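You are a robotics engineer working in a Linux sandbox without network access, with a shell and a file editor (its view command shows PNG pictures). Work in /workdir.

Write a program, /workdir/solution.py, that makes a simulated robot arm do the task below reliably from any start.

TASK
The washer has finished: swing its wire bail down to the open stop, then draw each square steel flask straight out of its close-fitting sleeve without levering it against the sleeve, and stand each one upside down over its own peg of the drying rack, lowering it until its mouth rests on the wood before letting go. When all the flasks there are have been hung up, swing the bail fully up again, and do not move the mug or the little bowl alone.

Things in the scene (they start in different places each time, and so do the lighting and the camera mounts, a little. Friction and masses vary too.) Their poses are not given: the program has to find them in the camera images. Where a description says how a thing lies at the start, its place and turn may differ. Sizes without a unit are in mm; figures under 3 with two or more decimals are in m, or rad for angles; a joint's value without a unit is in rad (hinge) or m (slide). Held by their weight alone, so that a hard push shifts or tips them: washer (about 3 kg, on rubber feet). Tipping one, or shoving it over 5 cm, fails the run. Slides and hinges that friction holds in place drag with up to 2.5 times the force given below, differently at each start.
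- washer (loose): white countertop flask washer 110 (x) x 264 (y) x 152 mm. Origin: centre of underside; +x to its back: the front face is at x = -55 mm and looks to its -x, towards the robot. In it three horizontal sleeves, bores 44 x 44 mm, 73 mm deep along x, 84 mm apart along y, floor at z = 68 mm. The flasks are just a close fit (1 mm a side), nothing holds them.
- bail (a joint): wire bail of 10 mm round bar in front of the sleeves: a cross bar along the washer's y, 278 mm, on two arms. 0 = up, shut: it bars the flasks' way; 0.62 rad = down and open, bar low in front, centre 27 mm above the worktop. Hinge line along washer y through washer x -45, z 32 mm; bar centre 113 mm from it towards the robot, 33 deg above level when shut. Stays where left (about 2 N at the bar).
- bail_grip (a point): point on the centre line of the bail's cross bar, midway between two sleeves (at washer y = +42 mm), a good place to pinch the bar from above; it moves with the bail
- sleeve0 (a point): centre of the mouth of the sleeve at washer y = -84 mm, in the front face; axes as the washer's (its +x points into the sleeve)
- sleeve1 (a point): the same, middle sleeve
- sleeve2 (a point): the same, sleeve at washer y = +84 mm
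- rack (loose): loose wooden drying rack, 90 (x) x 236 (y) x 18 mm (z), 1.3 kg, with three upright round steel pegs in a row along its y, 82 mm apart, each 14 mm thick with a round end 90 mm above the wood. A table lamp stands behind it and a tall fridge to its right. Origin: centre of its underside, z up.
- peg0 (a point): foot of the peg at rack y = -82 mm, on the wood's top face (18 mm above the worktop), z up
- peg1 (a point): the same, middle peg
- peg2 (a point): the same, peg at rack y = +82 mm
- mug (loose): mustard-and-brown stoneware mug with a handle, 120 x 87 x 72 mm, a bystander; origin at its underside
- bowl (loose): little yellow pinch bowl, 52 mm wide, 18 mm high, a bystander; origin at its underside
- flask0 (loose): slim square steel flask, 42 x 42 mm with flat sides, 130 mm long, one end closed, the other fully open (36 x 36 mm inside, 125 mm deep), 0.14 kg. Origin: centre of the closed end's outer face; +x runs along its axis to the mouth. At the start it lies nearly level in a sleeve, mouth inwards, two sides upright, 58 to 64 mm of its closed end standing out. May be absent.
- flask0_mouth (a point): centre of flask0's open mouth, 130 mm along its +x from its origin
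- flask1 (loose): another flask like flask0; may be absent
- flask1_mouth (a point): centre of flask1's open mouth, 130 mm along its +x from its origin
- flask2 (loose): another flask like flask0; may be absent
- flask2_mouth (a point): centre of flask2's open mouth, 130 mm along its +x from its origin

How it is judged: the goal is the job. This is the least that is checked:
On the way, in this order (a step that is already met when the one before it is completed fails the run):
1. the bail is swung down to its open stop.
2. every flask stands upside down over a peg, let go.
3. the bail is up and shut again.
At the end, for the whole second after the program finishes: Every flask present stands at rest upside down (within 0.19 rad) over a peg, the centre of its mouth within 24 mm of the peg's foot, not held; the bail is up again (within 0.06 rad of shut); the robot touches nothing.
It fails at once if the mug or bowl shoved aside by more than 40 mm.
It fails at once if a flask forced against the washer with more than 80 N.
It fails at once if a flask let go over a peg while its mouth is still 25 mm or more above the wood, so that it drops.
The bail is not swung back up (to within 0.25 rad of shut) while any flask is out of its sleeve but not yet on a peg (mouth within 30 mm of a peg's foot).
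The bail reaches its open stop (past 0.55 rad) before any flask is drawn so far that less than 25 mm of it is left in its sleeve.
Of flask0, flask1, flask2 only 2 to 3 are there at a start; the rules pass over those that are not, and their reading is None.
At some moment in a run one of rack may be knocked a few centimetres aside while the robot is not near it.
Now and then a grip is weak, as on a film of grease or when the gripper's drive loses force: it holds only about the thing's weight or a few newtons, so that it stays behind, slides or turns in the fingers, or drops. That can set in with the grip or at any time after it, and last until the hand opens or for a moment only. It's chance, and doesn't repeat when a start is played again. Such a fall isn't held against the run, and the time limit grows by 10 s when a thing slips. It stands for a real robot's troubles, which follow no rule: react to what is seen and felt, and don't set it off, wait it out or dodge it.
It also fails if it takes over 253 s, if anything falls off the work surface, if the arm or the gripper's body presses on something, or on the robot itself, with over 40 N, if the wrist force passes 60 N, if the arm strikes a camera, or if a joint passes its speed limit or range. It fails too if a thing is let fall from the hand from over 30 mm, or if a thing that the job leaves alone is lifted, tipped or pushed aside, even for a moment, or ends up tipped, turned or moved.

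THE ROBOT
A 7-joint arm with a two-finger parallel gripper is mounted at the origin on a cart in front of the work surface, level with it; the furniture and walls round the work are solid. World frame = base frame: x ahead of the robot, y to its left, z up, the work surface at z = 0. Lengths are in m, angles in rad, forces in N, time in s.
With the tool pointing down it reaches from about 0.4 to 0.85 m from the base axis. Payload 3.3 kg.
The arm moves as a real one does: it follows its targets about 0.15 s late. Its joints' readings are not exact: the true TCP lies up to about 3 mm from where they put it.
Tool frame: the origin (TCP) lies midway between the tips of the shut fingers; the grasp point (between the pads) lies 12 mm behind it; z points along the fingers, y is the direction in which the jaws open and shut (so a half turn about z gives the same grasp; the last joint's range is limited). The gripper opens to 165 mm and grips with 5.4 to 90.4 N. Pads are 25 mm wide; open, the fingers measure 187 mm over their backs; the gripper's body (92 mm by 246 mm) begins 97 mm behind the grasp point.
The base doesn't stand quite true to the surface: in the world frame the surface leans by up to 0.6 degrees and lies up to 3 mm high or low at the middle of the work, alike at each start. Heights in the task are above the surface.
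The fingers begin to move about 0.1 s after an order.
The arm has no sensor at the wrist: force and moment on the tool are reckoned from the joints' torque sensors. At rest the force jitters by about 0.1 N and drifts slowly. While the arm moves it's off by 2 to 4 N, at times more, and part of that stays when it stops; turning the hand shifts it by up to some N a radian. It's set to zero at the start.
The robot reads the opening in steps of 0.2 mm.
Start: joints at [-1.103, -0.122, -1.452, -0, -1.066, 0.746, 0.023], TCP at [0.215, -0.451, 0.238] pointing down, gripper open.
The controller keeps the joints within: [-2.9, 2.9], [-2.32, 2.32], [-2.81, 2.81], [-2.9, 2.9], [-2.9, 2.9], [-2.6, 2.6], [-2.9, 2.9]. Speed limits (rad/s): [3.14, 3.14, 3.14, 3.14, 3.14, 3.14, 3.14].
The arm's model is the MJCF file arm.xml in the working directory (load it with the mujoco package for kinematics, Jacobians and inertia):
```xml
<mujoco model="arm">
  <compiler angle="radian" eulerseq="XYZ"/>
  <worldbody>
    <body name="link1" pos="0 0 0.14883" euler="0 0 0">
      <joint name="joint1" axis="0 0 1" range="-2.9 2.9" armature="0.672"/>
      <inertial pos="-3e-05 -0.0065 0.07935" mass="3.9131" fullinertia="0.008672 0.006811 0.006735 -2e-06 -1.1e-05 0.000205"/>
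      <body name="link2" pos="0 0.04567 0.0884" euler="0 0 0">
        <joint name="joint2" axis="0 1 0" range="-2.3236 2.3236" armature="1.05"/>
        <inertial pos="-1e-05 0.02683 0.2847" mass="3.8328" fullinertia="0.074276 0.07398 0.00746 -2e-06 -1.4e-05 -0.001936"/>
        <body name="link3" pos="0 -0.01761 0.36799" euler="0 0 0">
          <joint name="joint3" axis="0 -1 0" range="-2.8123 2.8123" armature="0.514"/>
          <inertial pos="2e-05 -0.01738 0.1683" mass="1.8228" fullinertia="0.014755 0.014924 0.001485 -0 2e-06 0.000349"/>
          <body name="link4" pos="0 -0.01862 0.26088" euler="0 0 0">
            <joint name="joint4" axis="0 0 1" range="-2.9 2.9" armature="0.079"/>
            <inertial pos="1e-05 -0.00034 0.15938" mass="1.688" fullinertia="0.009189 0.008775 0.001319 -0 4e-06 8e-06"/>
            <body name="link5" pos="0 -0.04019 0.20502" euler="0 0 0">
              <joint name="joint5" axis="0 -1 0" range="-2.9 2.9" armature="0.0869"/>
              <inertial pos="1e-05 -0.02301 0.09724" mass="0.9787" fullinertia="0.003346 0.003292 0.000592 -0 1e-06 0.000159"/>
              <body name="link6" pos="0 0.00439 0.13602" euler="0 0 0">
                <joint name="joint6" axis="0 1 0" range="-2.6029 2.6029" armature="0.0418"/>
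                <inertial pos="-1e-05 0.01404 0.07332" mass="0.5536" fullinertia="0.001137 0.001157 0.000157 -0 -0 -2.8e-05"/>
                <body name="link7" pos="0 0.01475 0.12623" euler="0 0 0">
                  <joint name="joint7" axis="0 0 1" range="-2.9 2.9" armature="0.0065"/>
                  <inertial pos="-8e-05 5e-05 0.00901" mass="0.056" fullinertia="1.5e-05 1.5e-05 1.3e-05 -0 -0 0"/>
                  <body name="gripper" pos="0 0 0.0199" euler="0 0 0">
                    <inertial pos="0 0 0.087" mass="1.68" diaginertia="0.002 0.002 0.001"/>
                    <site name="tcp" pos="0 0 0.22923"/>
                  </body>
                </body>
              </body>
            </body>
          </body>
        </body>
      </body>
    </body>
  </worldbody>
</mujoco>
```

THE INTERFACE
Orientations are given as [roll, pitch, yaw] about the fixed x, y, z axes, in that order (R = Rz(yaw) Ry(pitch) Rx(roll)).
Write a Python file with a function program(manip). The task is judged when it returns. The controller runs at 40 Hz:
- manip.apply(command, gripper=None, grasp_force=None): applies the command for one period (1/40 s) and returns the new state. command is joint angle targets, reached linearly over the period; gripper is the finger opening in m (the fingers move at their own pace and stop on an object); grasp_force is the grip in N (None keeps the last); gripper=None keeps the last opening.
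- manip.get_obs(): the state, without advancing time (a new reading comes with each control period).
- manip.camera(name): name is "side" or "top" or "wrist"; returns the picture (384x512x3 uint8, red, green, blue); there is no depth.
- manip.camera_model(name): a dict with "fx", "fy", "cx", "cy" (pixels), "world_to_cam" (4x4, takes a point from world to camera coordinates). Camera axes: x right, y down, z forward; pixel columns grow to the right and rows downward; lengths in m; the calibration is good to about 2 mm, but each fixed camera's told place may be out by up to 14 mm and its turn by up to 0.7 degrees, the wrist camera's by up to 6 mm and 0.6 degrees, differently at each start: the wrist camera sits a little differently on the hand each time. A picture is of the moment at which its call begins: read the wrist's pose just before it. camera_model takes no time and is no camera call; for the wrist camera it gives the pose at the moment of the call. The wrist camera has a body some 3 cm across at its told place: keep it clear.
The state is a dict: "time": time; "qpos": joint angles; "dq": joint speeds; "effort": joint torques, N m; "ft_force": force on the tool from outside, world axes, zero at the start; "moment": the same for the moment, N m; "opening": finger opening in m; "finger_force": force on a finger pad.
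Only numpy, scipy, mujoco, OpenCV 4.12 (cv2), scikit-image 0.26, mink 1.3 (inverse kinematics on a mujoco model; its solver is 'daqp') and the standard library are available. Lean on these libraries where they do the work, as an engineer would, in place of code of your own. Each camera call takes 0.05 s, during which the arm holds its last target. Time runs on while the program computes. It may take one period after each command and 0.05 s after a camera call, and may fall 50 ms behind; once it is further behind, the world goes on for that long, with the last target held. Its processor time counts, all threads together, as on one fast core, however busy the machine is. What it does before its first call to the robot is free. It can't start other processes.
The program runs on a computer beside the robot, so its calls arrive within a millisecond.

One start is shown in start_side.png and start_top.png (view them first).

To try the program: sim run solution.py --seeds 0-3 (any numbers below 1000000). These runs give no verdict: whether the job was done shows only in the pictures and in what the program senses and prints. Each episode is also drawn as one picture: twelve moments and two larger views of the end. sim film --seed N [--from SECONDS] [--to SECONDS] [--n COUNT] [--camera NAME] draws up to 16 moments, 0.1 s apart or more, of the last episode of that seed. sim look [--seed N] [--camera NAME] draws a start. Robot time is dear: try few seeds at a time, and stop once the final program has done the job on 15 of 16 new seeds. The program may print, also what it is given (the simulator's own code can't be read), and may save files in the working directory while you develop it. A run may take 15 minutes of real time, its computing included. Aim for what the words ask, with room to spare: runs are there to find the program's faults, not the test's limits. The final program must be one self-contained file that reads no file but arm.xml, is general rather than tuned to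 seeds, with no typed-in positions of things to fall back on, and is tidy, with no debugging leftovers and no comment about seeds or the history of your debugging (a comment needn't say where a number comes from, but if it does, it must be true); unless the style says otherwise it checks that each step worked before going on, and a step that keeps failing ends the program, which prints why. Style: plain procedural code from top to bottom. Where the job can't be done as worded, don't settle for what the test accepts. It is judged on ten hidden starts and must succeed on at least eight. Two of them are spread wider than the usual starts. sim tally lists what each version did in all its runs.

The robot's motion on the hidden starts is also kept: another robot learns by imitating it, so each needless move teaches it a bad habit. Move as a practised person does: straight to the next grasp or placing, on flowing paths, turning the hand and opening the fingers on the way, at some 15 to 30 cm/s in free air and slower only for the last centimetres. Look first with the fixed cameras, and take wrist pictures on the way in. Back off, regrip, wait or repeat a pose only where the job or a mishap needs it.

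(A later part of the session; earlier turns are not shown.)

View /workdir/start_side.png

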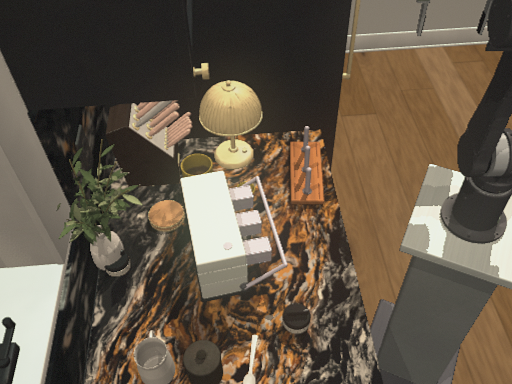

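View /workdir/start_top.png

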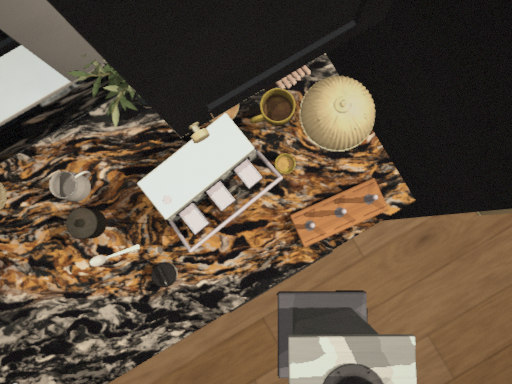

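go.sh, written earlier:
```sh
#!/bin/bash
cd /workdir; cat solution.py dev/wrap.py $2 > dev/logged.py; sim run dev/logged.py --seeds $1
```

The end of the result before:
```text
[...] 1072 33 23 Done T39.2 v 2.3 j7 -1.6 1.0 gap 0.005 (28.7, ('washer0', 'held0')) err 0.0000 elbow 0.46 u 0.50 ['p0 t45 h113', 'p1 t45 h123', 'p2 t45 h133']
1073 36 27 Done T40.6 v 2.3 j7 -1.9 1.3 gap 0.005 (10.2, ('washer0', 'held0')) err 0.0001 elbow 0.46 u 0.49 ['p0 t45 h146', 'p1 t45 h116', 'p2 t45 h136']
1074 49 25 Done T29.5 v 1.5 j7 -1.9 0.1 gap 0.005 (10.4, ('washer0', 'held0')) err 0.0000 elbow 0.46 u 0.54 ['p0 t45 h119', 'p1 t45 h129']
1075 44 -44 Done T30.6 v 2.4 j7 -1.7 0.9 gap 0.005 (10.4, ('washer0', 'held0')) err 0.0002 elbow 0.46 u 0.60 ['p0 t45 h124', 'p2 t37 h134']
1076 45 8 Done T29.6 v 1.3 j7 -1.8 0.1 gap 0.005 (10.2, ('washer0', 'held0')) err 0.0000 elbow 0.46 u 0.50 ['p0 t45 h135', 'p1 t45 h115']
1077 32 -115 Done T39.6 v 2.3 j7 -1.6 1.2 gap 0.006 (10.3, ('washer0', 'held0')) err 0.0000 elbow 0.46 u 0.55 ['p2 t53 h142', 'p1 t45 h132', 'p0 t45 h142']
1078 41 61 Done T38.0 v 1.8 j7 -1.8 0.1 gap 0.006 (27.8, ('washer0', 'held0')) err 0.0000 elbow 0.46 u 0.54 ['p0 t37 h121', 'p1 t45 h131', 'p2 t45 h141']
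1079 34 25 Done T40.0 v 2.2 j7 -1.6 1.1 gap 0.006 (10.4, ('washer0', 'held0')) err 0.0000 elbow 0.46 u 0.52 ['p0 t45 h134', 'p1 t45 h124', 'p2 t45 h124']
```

```bash
cd /workdir && cat > /tmp/e.py <<'E'
import sys;sys.path.insert(0,'/workdir/dev');from ed import *
P='/workdir/solution.py'
setfn(P,'trouble','''
def trouble(s, bump=BUMP):
    """Whether the hand has bumped into something or lost its flask, or (told once a grip) the grip has gone weak."""
    if s.grip is not None and s.firm and s.obs["finger_force"] < 0.75 * s.force:
        s.firm = False
        return True
    return (s.grip is not None and not holding(s)) or np.linalg.norm(jolt(s)) > bump
''')
setfn(P,'move','''
def move(s, points, bump=BUMP, **pace):
    """Go through waypoints. False if trouble stopped the move."""
    done = follow(s, timed(route([s.hand, *points]), **pace), lambda: trouble(s, bump))
    if np.linalg.norm(jolt(s)) > bump:
        yield_to(s)
    return done
''')
rep(P,"BUMP = 12.0","BUMP, NUDGE = 12.0, 22.0")
rep(P,"drawn = move(s, [out], speed=0.08, departure=0.03)","drawn = move(s, [out], NUDGE, speed=0.08, departure=0.03)")
rep(P,'''    """Grip a flask and draw it straight out of its sleeve. False if it is not in the hand afterwards."""''','''    """Grip a flask and draw it straight out of its sleeve. False if it got away or needs a fresh grip.

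    A peg that leaves the flask too little room to come out is nudged back with it.
    """''')
rep(P,'''        if not holding(s) or sleeve_depth(s) < -0.004:
''','''        if not holding(s) or sleeve_depth(s) < -0.001:
''')
rep(P,'''np.linalg.inv(s.pose["washer"]) @ hand_frame(s.hand) @ held_frame(s.grip)''','''np.linalg.inv(s.pose["washer"]) @ measured_hand(s) @ held_frame(s.grip)''')
rep(P,'''        if holding(s) and drawn:
            track_rack(s, [take_picture(s, "top")])
            check_grip(s, take_picture(s, "wrist"))
''','''        if not drawn:
            settle(s, 0.002)
        elif holding(s):
            track_rack(s, [take_picture(s, "top")])
            check_grip(s, take_picture(s, "wrist"))
''')
rep(P,'''    s.bail = bail_angle(s, [take_picture(s, name) for name in ("side", "wrist")])
''','''    top, side, wrist = (take_picture(s, name) for name in ("top", "side", "wrist"))
    s.bail = bail_angle(s, [side, wrist])
    track_rack(s, [top, side])
''')
rep(P,'''        track_rack(s, [take_picture(s, name) for name in ("top", "side")])
        head, looks''','''        head, looks''')
rep(P,'''                find_flask(s)
''','''                find_flask(s)
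            else:
                track_rack(s, [take_picture(s, name) for name in ("top", "side")])
''')
E
python /tmp/e.py; python - <<'E'
import sys;sys.path.insert(0,'dev')
from dry4 import *
for n in ('1065','1028'):
    m=go(n);print([(round(g[0]*1000),g[1],''.join(g[2])) for g in m.gaps if g[0]<.008])
E
```

```text
1065 28 8 Done T40.2 v 2.2 j7 -1.5 1.3 gap 0.0 (34.7, ('flask20', 'hand6')) err 0.0000 elbow 0.46 u 0.58 ['p0 t45 h128', 'p1 t45 h128', 'p2 t45 h128']
[(6, 10.4, 'washer0held0'), (7, 29.6, 'washer0held0'), (7, 33.6, 'rack3hand6'), (5, 33.7, 'rack3hand6'), (4, 33.8, 'rack3hand6'), (3, 33.8, 'rack3hand6'), (3, 33.9, 'rack3hand6'), (3, 34.0, 'rack3hand6'), (3, 34.1, 'rack3hand6'), (3, 34.1, 'rack3hand6'), (3, 34.2, 'rack3hand6'), (3, 34.3, 'rack3hand6'), (3, 34.4, 'rack3hand6'), (3, 34.4, 'rack3hand6'), (3, 34.5, 'rack3hand6'), (0, 34.7, 'flask20hand6'), (0, 34.7, 'flask20hand6'), (0, 34.8, 'flask20hand6'), (0, 34.9, 'flask20hand6'), (0, 35.0, 'flask20hand6')]
1028 32 1 Done T40.0 v 2.3 j7 -1.4 1.5 gap 0.006 (19.4, ('washer0', 'held0')) err 0.0000 elbow 0.46 u 0.58 ['p0 t69 h132', 'p1 t69 h142', 'p2 t37 h-88']
[(6, 19.4, 'washer0held0')]
```

```bash
cd /workdir && dev/go.sh 1065,1034,1020,1028,1031,1058 2>&1 | sed 's/np.float64//g'; python dev/ends.py 1065 1034 1020 1028 1031 1058
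```

View /workdir/dev/e.png

```text
seed 1065: ran (43.67 s, 0.19 s of it while the program computed)
  peaks (forces smoothed over 0.04 s; joint_speed as a share of its limit): {'wrist_N': 19.17, 'joint_speed': 0.63}
  printed:
      0.1 #3 survey [0, 1, 2] washer [0.593 0.369] 30 rack [0.52  0.076] 9
      6.9 #9 swing_bail 0.605
     11.5 #13 draw_flask (0, 0) True [30.  -2.4 44.6]
     15.8 #16  lower_flask True [ 0.4 -0.1  0.9] [30.  -2.8 44.9] turn 130
     21.3 #21 draw_flask (1, 1) True [30.  -2.4 44.6]
     25.5 #24  lower_flask True [ 0.2 -0.5  2.7] [30.  -3.8 45.5] turn 120
     30.6 #27  move STOPPED op 41.8 ff 33.7
     31.3 #29 draw_flask (2, 2) True [30.  -2.8 44.9]
     34.4 #31   bail_shift [-11.846  -6.766]
     35.9 #32  lower_flask True [-10.8  -4.2   5.2] [30.  -3.8 45.5] turn 130
     41.5 #37 swing_bail -0.010
    Done: every flask is on a peg and the bail is shut.
    T 42.2 F 27 dq 1.98 dips 30.7 stalls
    dev/data/v2_1448.pkl
seed 1034: ran (68.9 s, 0.42 s of it while the program computed)
  peaks (forces smoothed over 0.04 s; joint_speed as a share of its limit): {'wrist_N': 17.44, 'joint_speed': 0.71}
  printed:
      0.1 #3 survey [0, 1, 2] washer [0.578 0.353] 38 rack [0.488 0.097] 6
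      2.7 #4   track_rack ['wrist'] True [-8.2  4.4 -1.6] 0.0
      4.3 #6   track_washer [ 1.7 -3.5  1.4] 0.1
      6.8 #9 swing_bail 0.620
     11.2 #12  track_rack ['top'] False [-0.  0.  0.] 0.0
     11.3 #13 draw_flask (0, 0) True [30.  -2.4 44.6]
     15.4 #16  lower_flask True [-0.4  0.6 -3.7] [30.  -2.2 44.5] turn 119
     20.5 #20  track_rack ['top'] True [-8.1 -2.9  0.1] 5.6
     20.6 #21 draw_flask (1, 1) True [30.  -3.6 45.4]
     23.3 #23  track_rack ['wrist', 'top'] True [28.1 13.5 -0.3] 0.2
     25.3 #26  lower_flask True [0.4 0.1 0.9] [30.  -4.1 45.6] turn 129
     31.0 #31 draw_flask (2, 2) True [30. -3. 37.]
     34.1 #33   bail_shift [-14.013 -11.284]
     35.4 #37   measure_grip None [31.  -5.  36.3]
     35.4 #37  lower_flask False [-11.2  -4.3  24.1] [31.  -5.  36.3] turn 129
     36.6 #39   bail_shift [-13.903 -11.187]
     37.9 #43   measure_grip None [29.7 -5.3 35.4]
     37.9 #43  lower_flask False [-9.3 -6.4 20.4] [29.7 -5.3 35.4] turn 129
     39.2 #45   bail_shift [-13.636 -10.968]
     40.5 #49   measure_grip None [26.2 -4.2 34.9]
     40.5 #49  lower_flask False [-8.5 -7.3 17.8] [26.2 -4.2 34.9] turn 129
     41.8 #51   bail_shift [-13.371 -10.752]
     43.0 #55   measure_grip None [24.4 -3.7 34.7]
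     43.0 #55  lower_flask False [-9.5 -6.3 19.9] [24.4 -3.7 34.7] turn 129
     44.3 #57   bail_shift [-13.093 -10.526]
     45.6 #61   measure_grip None [25.  -3.9 34.6]
     45.6 #61  lower_flask False [-10.2  -5.4  21. ] [25.  -3.9 34.6] turn 129
     46.9 #63   bail_shift [-12.774 -10.267]
     48.3 #67   measure_grip None [20.8 -3.2 33.4]
     48.3 #67  lower_flask True [-8.8 -7.5  7.6] [20.8 -3.2 33.4] turn 129
     48.6 #68  rim_grip None
     48.6 #68 hang_flask False
     48.7 #70  search_sleeves -0.38 2 -0.106
     48.7 #70  search_pegs 0.52 2 0.52
     48.7 #70  search_worktop 0.67 (array([0.472, 0.189, 0.14 ]), array([ 0.036, -0.048, -0.998]))
     51.6 #73  track_rack ['top', 'side', 'wrist'] True [-0.7 17.1  0.3] 0.5
     51.6 #73  search_sleeves -0.53 0 -0.106
     51.6 #73  search_pegs 0.71 2 0.52
     51.6 #73  search_worktop 1.52 (array([0.471, 0.188, 0.147]), array([ 0.015, -0.019, -1.   ]))
     51.6 #73 find_flask {} [0, 1] (array([0.471, 0.188, 0.147]), array([ 0.015, -0.019, -1.   ]))
     51.6 #73  plan_pick 22.1 [0.471 0.188 0.117 2.245 3.796 0.   ] [ 0.03 -0.    0.63] None
     56.1 #76  measure_grip None [33.8 -0.7 36.7]
     56.1 #76 pick_up True
     56.8 #78  track_rack ['wrist', 'top'] True [  0.5 -16.    0.1] 0.4
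     56.8 #78   bail_shift [-14.333 -11.517]
     58.1 #82   measure_grip None [29.5  0.3 35.7]
     58.1 #82  lower_flask False [-9.5 -6.5 17.4] [29.5  0.3 35.7] turn 139
     59.6 #84   bail_shift [-11.548  -9.277]
     61.2 #85  lower_flask True [-9.4 -5.5  1. ] [29.5  0.3 35.7] turn 129
     66.8 #90 swing_bail -0.040
    Done: every flask is on a peg and the bail is shut.
    T 67.5 F 23 dq 2.24 dips stalls 51.5:0.42
    dev/data/v2_5049.pkl
seed 1020: stopped at 12.50 s: the arm or the gripper's body pressed on something with over 40 N (arm forearm on fridge_tower_c0) (12.5 s, 0.21 s of it while the program computed)
  peaks (forces smoothed over 0.04 s; joint_speed as a share of its limit): {'wrist_N': 18.84, 'joint_speed': 0.56}
  printed:
      0.1 #3 survey [0, 1] washer [0.538 0.368] 58 rack [0.484 0.042] 20
      2.7 #4   track_rack ['wrist'] True [-11.8  -8.1  -0.5] 0.2
      6.8 #9 swing_bail 0.605
     11.5 #12  track_rack ['top'] False [0. 0. 0.] -0.0
     11.6 #13 draw_flask (0, 0) True [30.  -4.1 29.6]
seed 1028: ran (16.77 s, 0.17 s of it while the program computed)
  peaks (forces smoothed over 0.04 s; joint_speed as a share of its limit): {'wrist_N': 16.32, 'joint_speed': 0.38}
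  printed:
      0.1 #3 survey [0, 1, 2] washer [0.59  0.376] 34 rack [0.45  0.142] 2
      2.7 #4   track_rack ['wrist'] True [-10.7  -5.4  -0.7] 0.0
      7.0 #9 swing_bail 0.620
     11.3 #12  track_rack ['top'] False [0. 0. 0.] 0.0
     11.4 #13 draw_flask (0, 0) True [30.  -5.1 70.3]
     14.2 #15  track_rack ['wrist', 'top'] False [0. 0. 0.] 0.0
     14.3 #17  track_rack ['wrist', 'top'] False [0. 0. 0.] 0.0
     14.5 #19  track_rack ['wrist', 'top'] False [0. 0. 0.] 0.0
     14.7 #21  track_rack ['wrist', 'top'] False [0. 0. 0.] 0.0
     14.8 #23  track_rack ['wrist', 'top'] False [0. 0. 0.] 0.0
     15.0 #25  track_rack ['wrist', 'top'] False [0. 0. 0.] 0.0
     15.1 #27  track_rack ['wrist', 'top'] False [0. 0. 0.] 0.0
     15.3 #29  track_rack ['wrist', 'top'] False [0. 0. 0.] 0.0
    Stopped: the flask will not go over its peg.
    T 15.2 F 19 dq 1.21 dips stalls
    dev/data/v2_8235.pkl
seed 1031: ran (33.61 s, 0.11 s of it while the program computed)
  peaks (forces smoothed over 0.04 s; joint_speed as a share of its limit): {'wrist_N': 17.13, 'joint_speed': 0.62}
  printed:
      0.1 #3 survey [0, 2] washer [0.553 0.368] 34 rack [0.505 0.049] -14
      6.8 #9 swing_bail 0.620
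     11.3 #13 draw_flask (0, 0) True [30.  -1.5 44.1]
     15.6 #16  lower_flask True [-0.   0.2 -2.7] [30.  -1.5 44.1] turn 124
     21.3 #20  track_rack ['top'] False [-0.  0. -0.] -0.0
     21.3 #21 draw_flask (2, 2) True [30.  -3.2 45.1]
     25.8 #24  lower_flask True [-0.2  0.3  1.1] [30.  -3.6 45.4] turn 124
     31.5 #29 swing_bail -0.010
    Done: every flask is on a peg and the bail is shut.
    T 32.2 F 22 dq 1.95 dips stalls
    dev/data/v2_2465.pkl
seed 1058: ran (41.38 s, 0.17 s of it while the program computed)
  peaks (forces smoothed over 0.04 s; joint_speed as a share of its limit): {'wrist_N': 18.16, 'joint_speed': 0.55}
  printed:
      0.1 #3 survey [0, 1, 2] washer [0.492 0.328] 52 rack [0.507 0.035] 22
      6.7 #9 swing_bail 0.605
     11.2 #12  track_rack ['top'] True [-5.1 -8.6  0. ] 4.0
     11.2 #13 draw_flask (0, 0) True [30.  -2.6 44.8]
     15.3 #16  lower_flask True [1.6 1.4 3.9] [30.  -4.9 46.1] turn 142
     20.6 #21 draw_flask (1, 1) True [30. -3. 45.]
     24.6 #24  lower_flask True [ 0.3 -0.4  3.7] [30.  -5.1 46.3] turn 122
     29.7 #29 draw_flask (2, 2) True [30.  -2.8 44.9]
     33.8 #32  lower_flask True [ 0.2  0.4 -1. ] [30.  -2.8 44.9] turn 122
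     39.2 #37 swing_bail -0.010
    Done: every flask is on a peg and the bail is shut.
    T 39.9 F 21 dq 1.71 dips stalls
    dev/data/v2_3253.pkl
seed 1020 drawn, picture: /workdir/pics/film_43_1020.png
seed 1028 drawn, picture: /workdir/pics/film_43_1028.png
seed 1031 drawn, picture: /workdir/pics/film_43_1031.png
seed 1034 drawn, picture: /workdir/pics/film_43_1034.png
seed 1058 drawn, picture: /workdir/pics/film_43_1058.png
seed 1065 drawn, picture: /workdir/pics/film_43_1065.png
6 run
```

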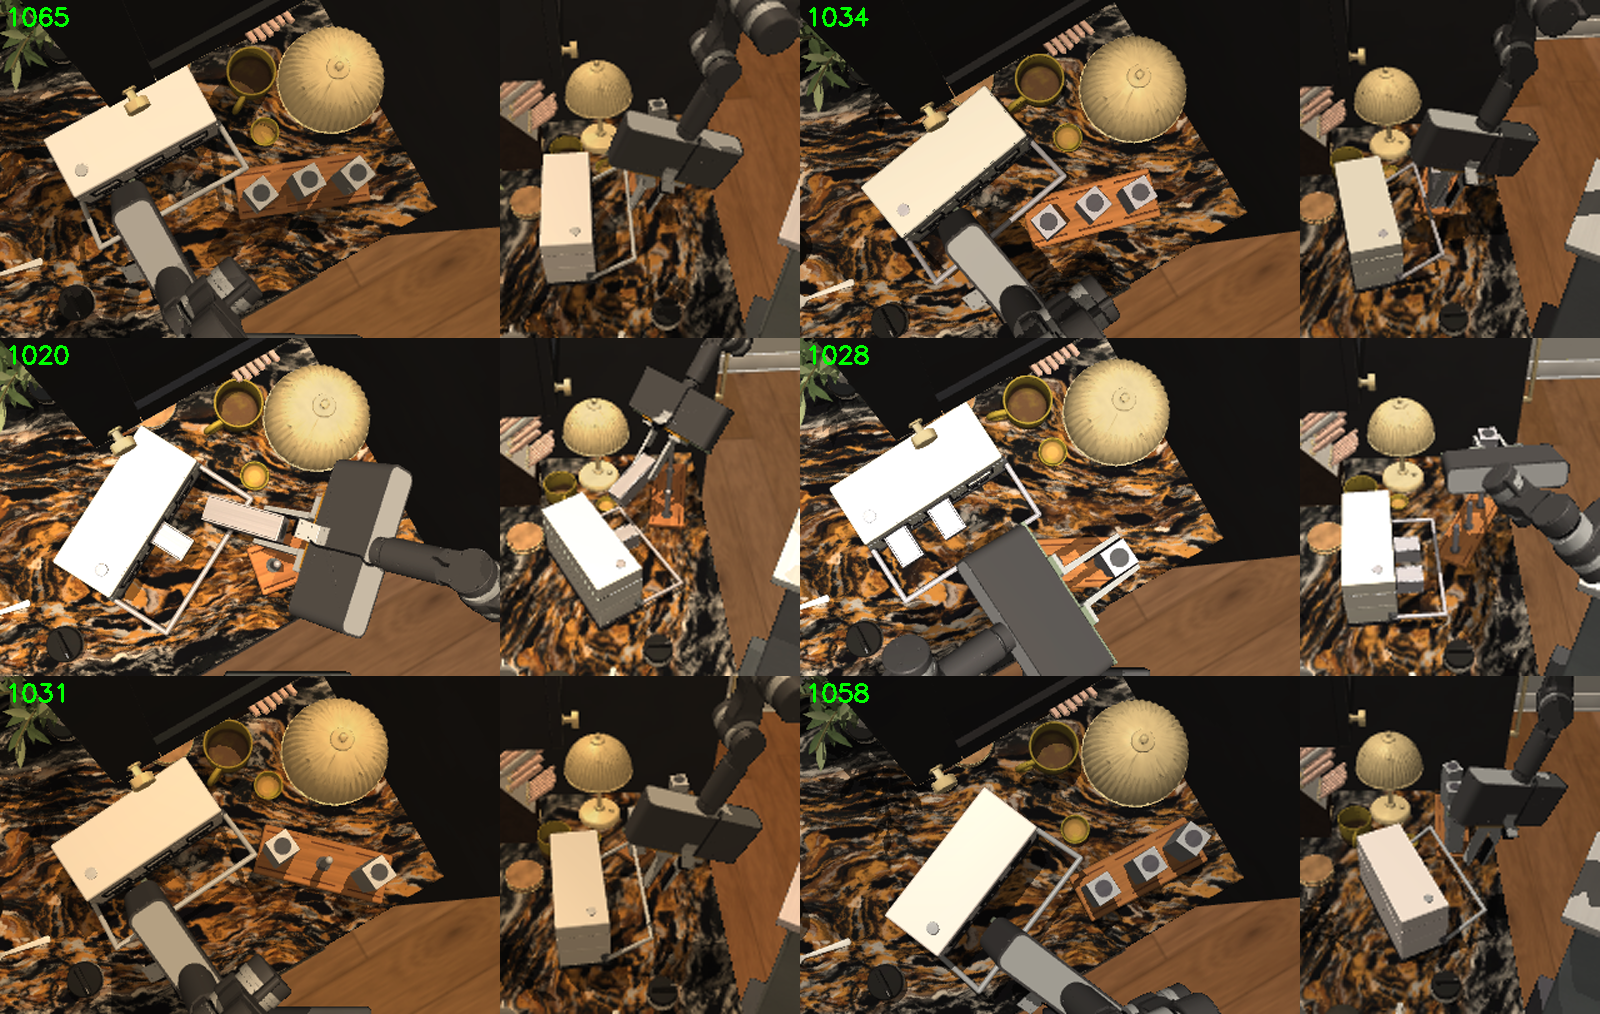

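```bash
cd /workdir && python dev/show.py v2_5049 34.5 35.4 2; python dev/show.py v2_5049 60.0 61.3 2; python dev/show.py v2_1448 35 36 2; python dev/pick.py v2_8235:14.1:14.3 v2_8235:15.25:16 v2_5049:34:35.5 v2_5049:48.2:48.7
```

View /workdir/dev/w.png

```text
34.51 [487.1 188.6 194.4] [129. 217.   0.] err [-1.1 -0.7 21.8] F [-2.  -0.5 -0.2] op 41.8 ff 45.0
34.56 [487.1 188.6 187. ] [129. 217.   0.] err [-1.1 -0.6 22.3] F [-4.8 -0.2  3.6] op 41.8 ff 45.0
34.66 [487.1 188.6 179.5] [129. 217.   0.] err [-0.4 -0.2 15. ] F [-1.8 -0.2 -2.2] op 41.8 ff 45.0
34.71 [487.1 188.6 172.1] [129. 217.   0.] err [-0.2  0.  16.8] F [-1.3 -0.  -0. ] op 41.8 ff 45.0
34.76 [487.1 188.5 164.7] [129. 217.   0.] err [-0.2 -0.2 18.9] F [-1.3  0.3  0. ] op 41.8 ff 45.0
34.81 [487.2 188.5 157.5] [129. 217.   0.] err [-0.  -0.5 20. ] F [-4.8 -0.8  2.3] op 41.8 ff 45.0
34.86 [486.5 187.9 151.9] [129. 217.   0.] err [ 0.3 -1.9 18.7] F [-3.2 -1.3  1.5] op 41.8 ff 45.0
34.91 [484.6 186.4 148.3] [129. 217.   0.] err [ 0.8 -5.  15.4] F [-2.5 -3.4 -1.5] op 41.8 ff 45.0
34.96 [481.6 184.  146.1] [129. 217.   0.] err [ 0.9 -8.2 11.5] F [-1.7 -0.4  0.9] op 41.8 ff 45.0
35.01 [477.2 180.4 145.5] [129. 217.   0.] err [  0.5 -11.7   7.3] F [-2.2 -0.6 -0.2] op 41.8 ff 45.0
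35.06 [473.4 177.3 144.6] [129. 217.   0.] err [ -0.  -13.    4.4] F [-2.7 -3.7 -1.5] op 41.8 ff 45.0
35.11 [471.3 175.6 142.5] [129. 217.   0.] err [ -0.2 -11.1   3.9] F [-3.8 -0.5  0.6] op 41.8 ff 45.0
35.16 [470.8 175.2 139.3] [129. 217.   0.] err [ 0.  -9.7  5.7] F [-5.2 -6.8  4. ] op 41.8 ff 45.0
35.21 [471.7 175.9 135. ] [129. 217.   0.] err [ 0.4 -8.2  8.9] F [-4.7 -8.2  6.3] op 41.8 ff 45.0
35.26 [477.9 181.4 143.9] [129. 217.   0.] err [ 0.7  0.2 -1.4] F [-5.4 -6.6  1.4] op 41.8 ff 45.0
60.00 [482.6 189.2 193.6] [129. 216.   0.] err [ 0.3 -0.7 20.1] F [-2.9 -0.8  1.7] op 41.8 ff 44.9
60.05 [482.6 189.1 186.2] [129. 216.   0.] err [ 0.2 -0.1 21.2] F [-4.4 -1.1  1.4] op 41.8 ff 44.9
60.10 [482.6 189.1 178.7] [129. 216.   0.] err [ 0.2 -0.1 21.8] F [-3.1 -1.1  0.8] op 41.8 ff 44.9
60.20 [482.6 189.  171.3] [129. 216.   0.] err [ 0.3  0.1 15.8] F [-3.  -1.8  0.2] op 41.8 ff 44.9
60.25 [482.6 189.  163.9] [129. 216.   0.] err [ 0.2  0.  18. ] F [-4.1  0.6  2. ] op 41.8 ff 44.9
60.30 [482.7 188.9 156.5] [129. 216.   0.] err [ 0.1 -0.3 19.7] F [-4.7 -2.2  1.2] op 41.8 ff 44.9
60.35 [482.4 188.7 149.9] [129. 216.   0.] err [ 0.2 -1.2 19.9] F [-3.4  0.5  1.5] op 41.8 ff 44.9
60.40 [481.1 187.6 145.4] [129. 216.   0.] err [ 0.5 -3.5 17.4] F [-2.5 -2.4  0.1] op 41.8 ff 44.9
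60.45 [478.8 185.7 142.7] [129. 216.   0.] err [ 0.5 -5.6 13.6] F [-3.2 -3.5  0.8] op 41.8 ff 44.9
60.50 [475.2 182.8 141.6] [129. 216.   0.] err [ 0.2 -8.5  9.1] F [-3.7 -1.9  1.3] op 41.8 ff 44.9
60.55 [471.6 179.9 140.9] [129. 216.   0.] err [ -0.1 -11.    5.5] F [-2.7 -1.9 -0.8] op 41.8 ff 44.9
60.60 [469.7 178.3 138.8] [129. 216.   0.] err [ -0.2 -10.1   4.4] F [-1.9 -2.4  0.5] op 41.8 ff 44.9
60.65 [469.2 177.8 135.4] [129. 216.   0.] err [-0.5 -6.8  5.8] F [-2.9 -0.1 -0.7] op 41.8 ff 44.9
60.70 [470.  178.4 131. ] [129. 216.   0.] err [-0.2 -4.7  8.4] F [-4.4 -2.8  2.6] op 41.8 ff 44.9
60.75 [470.5 178.8 127.1] [129. 216.   0.] err [ 0.3 -3.9 10. ] F [-4.3 -4.9  4.7] op 41.8 ff 44.9
60.80 [470.9 179.  124. ] [129. 216.   0.] err [ 0.9 -3.4 10.6] F [-4.3 -5.1  5. ] op 41.8 ff 44.9
60.85 [471.1 179.1 121.4] [129. 216.   0.] err [ 1.7 -3.2 10.4] F [-5.4 -6.6  4.8] op 41.8 ff 44.9
60.90 [471.2 179.2 119.2] [129. 216.   0.] err [ 1.9 -3.2  9.4] F [-2.  -5.6  3.5] op 41.8 ff 44.9
60.95 [471.2 179.3 117.4] [129. 216.   0.] err [ 1.9 -3.1  8.3] F [-1.5 -5.6  4.2] op 41.8 ff 44.9
61.00 [471.2 179.3 116. ] [129. 216.   0.] err [ 1.8 -3.1  7.2] F [-3.5 -6.4  5.3] op 41.8 ff 44.9
61.05 [471.2 179.3 114.6] [129. 216.   0.] err [ 1.8 -3.2  6.3] F [-4.4 -7.1  5.5] op 41.8 ff 44.9
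61.10 [471.2 179.3 113.4] [129. 216.   0.] err [ 1.8 -3.2  5.7] F [-2.2 -6.1  4.5] op 41.8 ff 44.9
61.15 [471.2 179.3 112.2] [129. 216.   0.] err [ 1.7 -3.2  5.3] F [-1.6 -7.3  4.6] op 41.8 ff 44.9
61.20 [471.2 179.3 110.9] [129. 216.   0.] err [ 1.6 -3.3  5.7] F [ 3.1 -7.9 17.1] op 41.8 ff 44.9
61.25 [472.8 182.6 116.6] [129. 216.   0.] err [-0.4 -0.  -0. ] F [ 4.6 -7.7 21.4] op 41.8 ff 44.9
61.30 [472.8 182.6 116.6] [129. 216.   0.] err [-0.2 -0.1  0.1] F [ 1.5 -7.1 13.2] op 41.8 ff 44.9
35.02 [511.1 154.3 170.5] [130. 226.   0.] err [-0.6 -0.5 17. ] F [ 2.3 -0.8 -1.2] op 41.8 ff 45.0
35.07 [511.1 154.3 163. ] [130. 226.   0.] err [-0.6 -0.6 19.2] F [ 0.1 -1.4  1.1] op 41.8 ff 45.0
35.12 [511.1 154.3 155.7] [130. 226.   0.] err [-0.5 -0.8 20.3] F [ 2.7 -1.9  2.5] op 41.8 ff 45.0
35.17 [510.2 153.7 150.2] [130. 226.   0.] err [-0.5 -1.8 19.1] F [ 2.7 -2.3 -0.5] op 41.8 ff 45.0
35.22 [508.1 152.5 146.8] [130. 226.   0.] err [-0.7 -3.9 15.5] F [ 1.1 -4.6  1.5] op 41.8 ff 45.0
35.27 [504.8 150.6 145.2] [130. 226.   0.] err [-1.  -6.6 11. ] F [ 1.2 -2.9 -1.6] op 41.8 ff 45.0
35.32 [500.7 148.3 144.7] [130. 226.   0.] err [-1.5 -9.3  6.9] F [-0.4 -2.5 -2.2] op 41.8 ff 45.0
35.37 [498.2 146.8 142.9] [130. 226.   0.] err [-1.7 -9.2  5.4] F [-0.  -2.9  0.7] op 41.8 ff 45.0
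35.42 [497.3 146.3 139.7] [130. 226.   0.] err [-1.3 -6.7  6. ] F [ 2.3 -0.5 -1.4] op 41.8 ff 45.0
35.47 [498.  146.7 135.2] [130. 226.   0.] err [-0.7 -3.9  8.3] F [-1.8 -4.8  1.2] op 41.8 ff 45.0
35.52 [498.7 147.  131.2] [130. 226.   0.] err [ 0.3 -3.  10. ] F [ 0.3 -5.5  0.2] op 41.8 ff 45.0
35.57 [499.  147.2 127.9] [130. 226.   0.] err [ 1.2 -2.5 11. ] F [ 0.2 -2.4  1.8] op 41.8 ff 45.0
35.62 [499.2 147.3 125.2] [130. 226.   0.] err [ 2.1 -2.3 10.4] F [ 3.5 -1.9  0.2] op 41.8 ff 45.0
35.67 [499.4 147.4 122.9] [130. 226.   0.] err [ 2.  -2.2  9.3] F [ 0.3 -4.2 -0.4] op 41.8 ff 45.0
35.72 [499.4 147.4 121.1] [130. 226.   0.] err [ 2.  -2.2  8.1] F [-0.2 -3.9 -1.1] op 41.8 ff 45.0
35.77 [499.4 147.4 119.6] [130. 226.   0.] err [ 2.  -2.2  6.9] F [ 0.3 -3.8  0.9] op 41.8 ff 45.0
35.82 [499.5 147.5 118.2] [130. 226.   0.] err [ 1.8 -2.2  6. ] F [ 6.3 -4.8  8.2] op 41.8 ff 45.0
35.87 [500.2 150.  124.1] [130. 226.   0.] err [-0.4  0.  -0. ] F [12.3 -4.8 23.3] op 41.8 ff 45.0
35.92 [500.2 150.  124.1] [130. 226.   0.] err [-0.6 -0.   0. ] F [ 8.5 -3.9 16.8] op 41.8 ff 45.0
35.97 [500.2 150.  124.1] [130. 226.   0.] err [-0.5 -0.1  0.1] F [ 5.3 -3.9 11.6] op 41.8 ff 45.0
```

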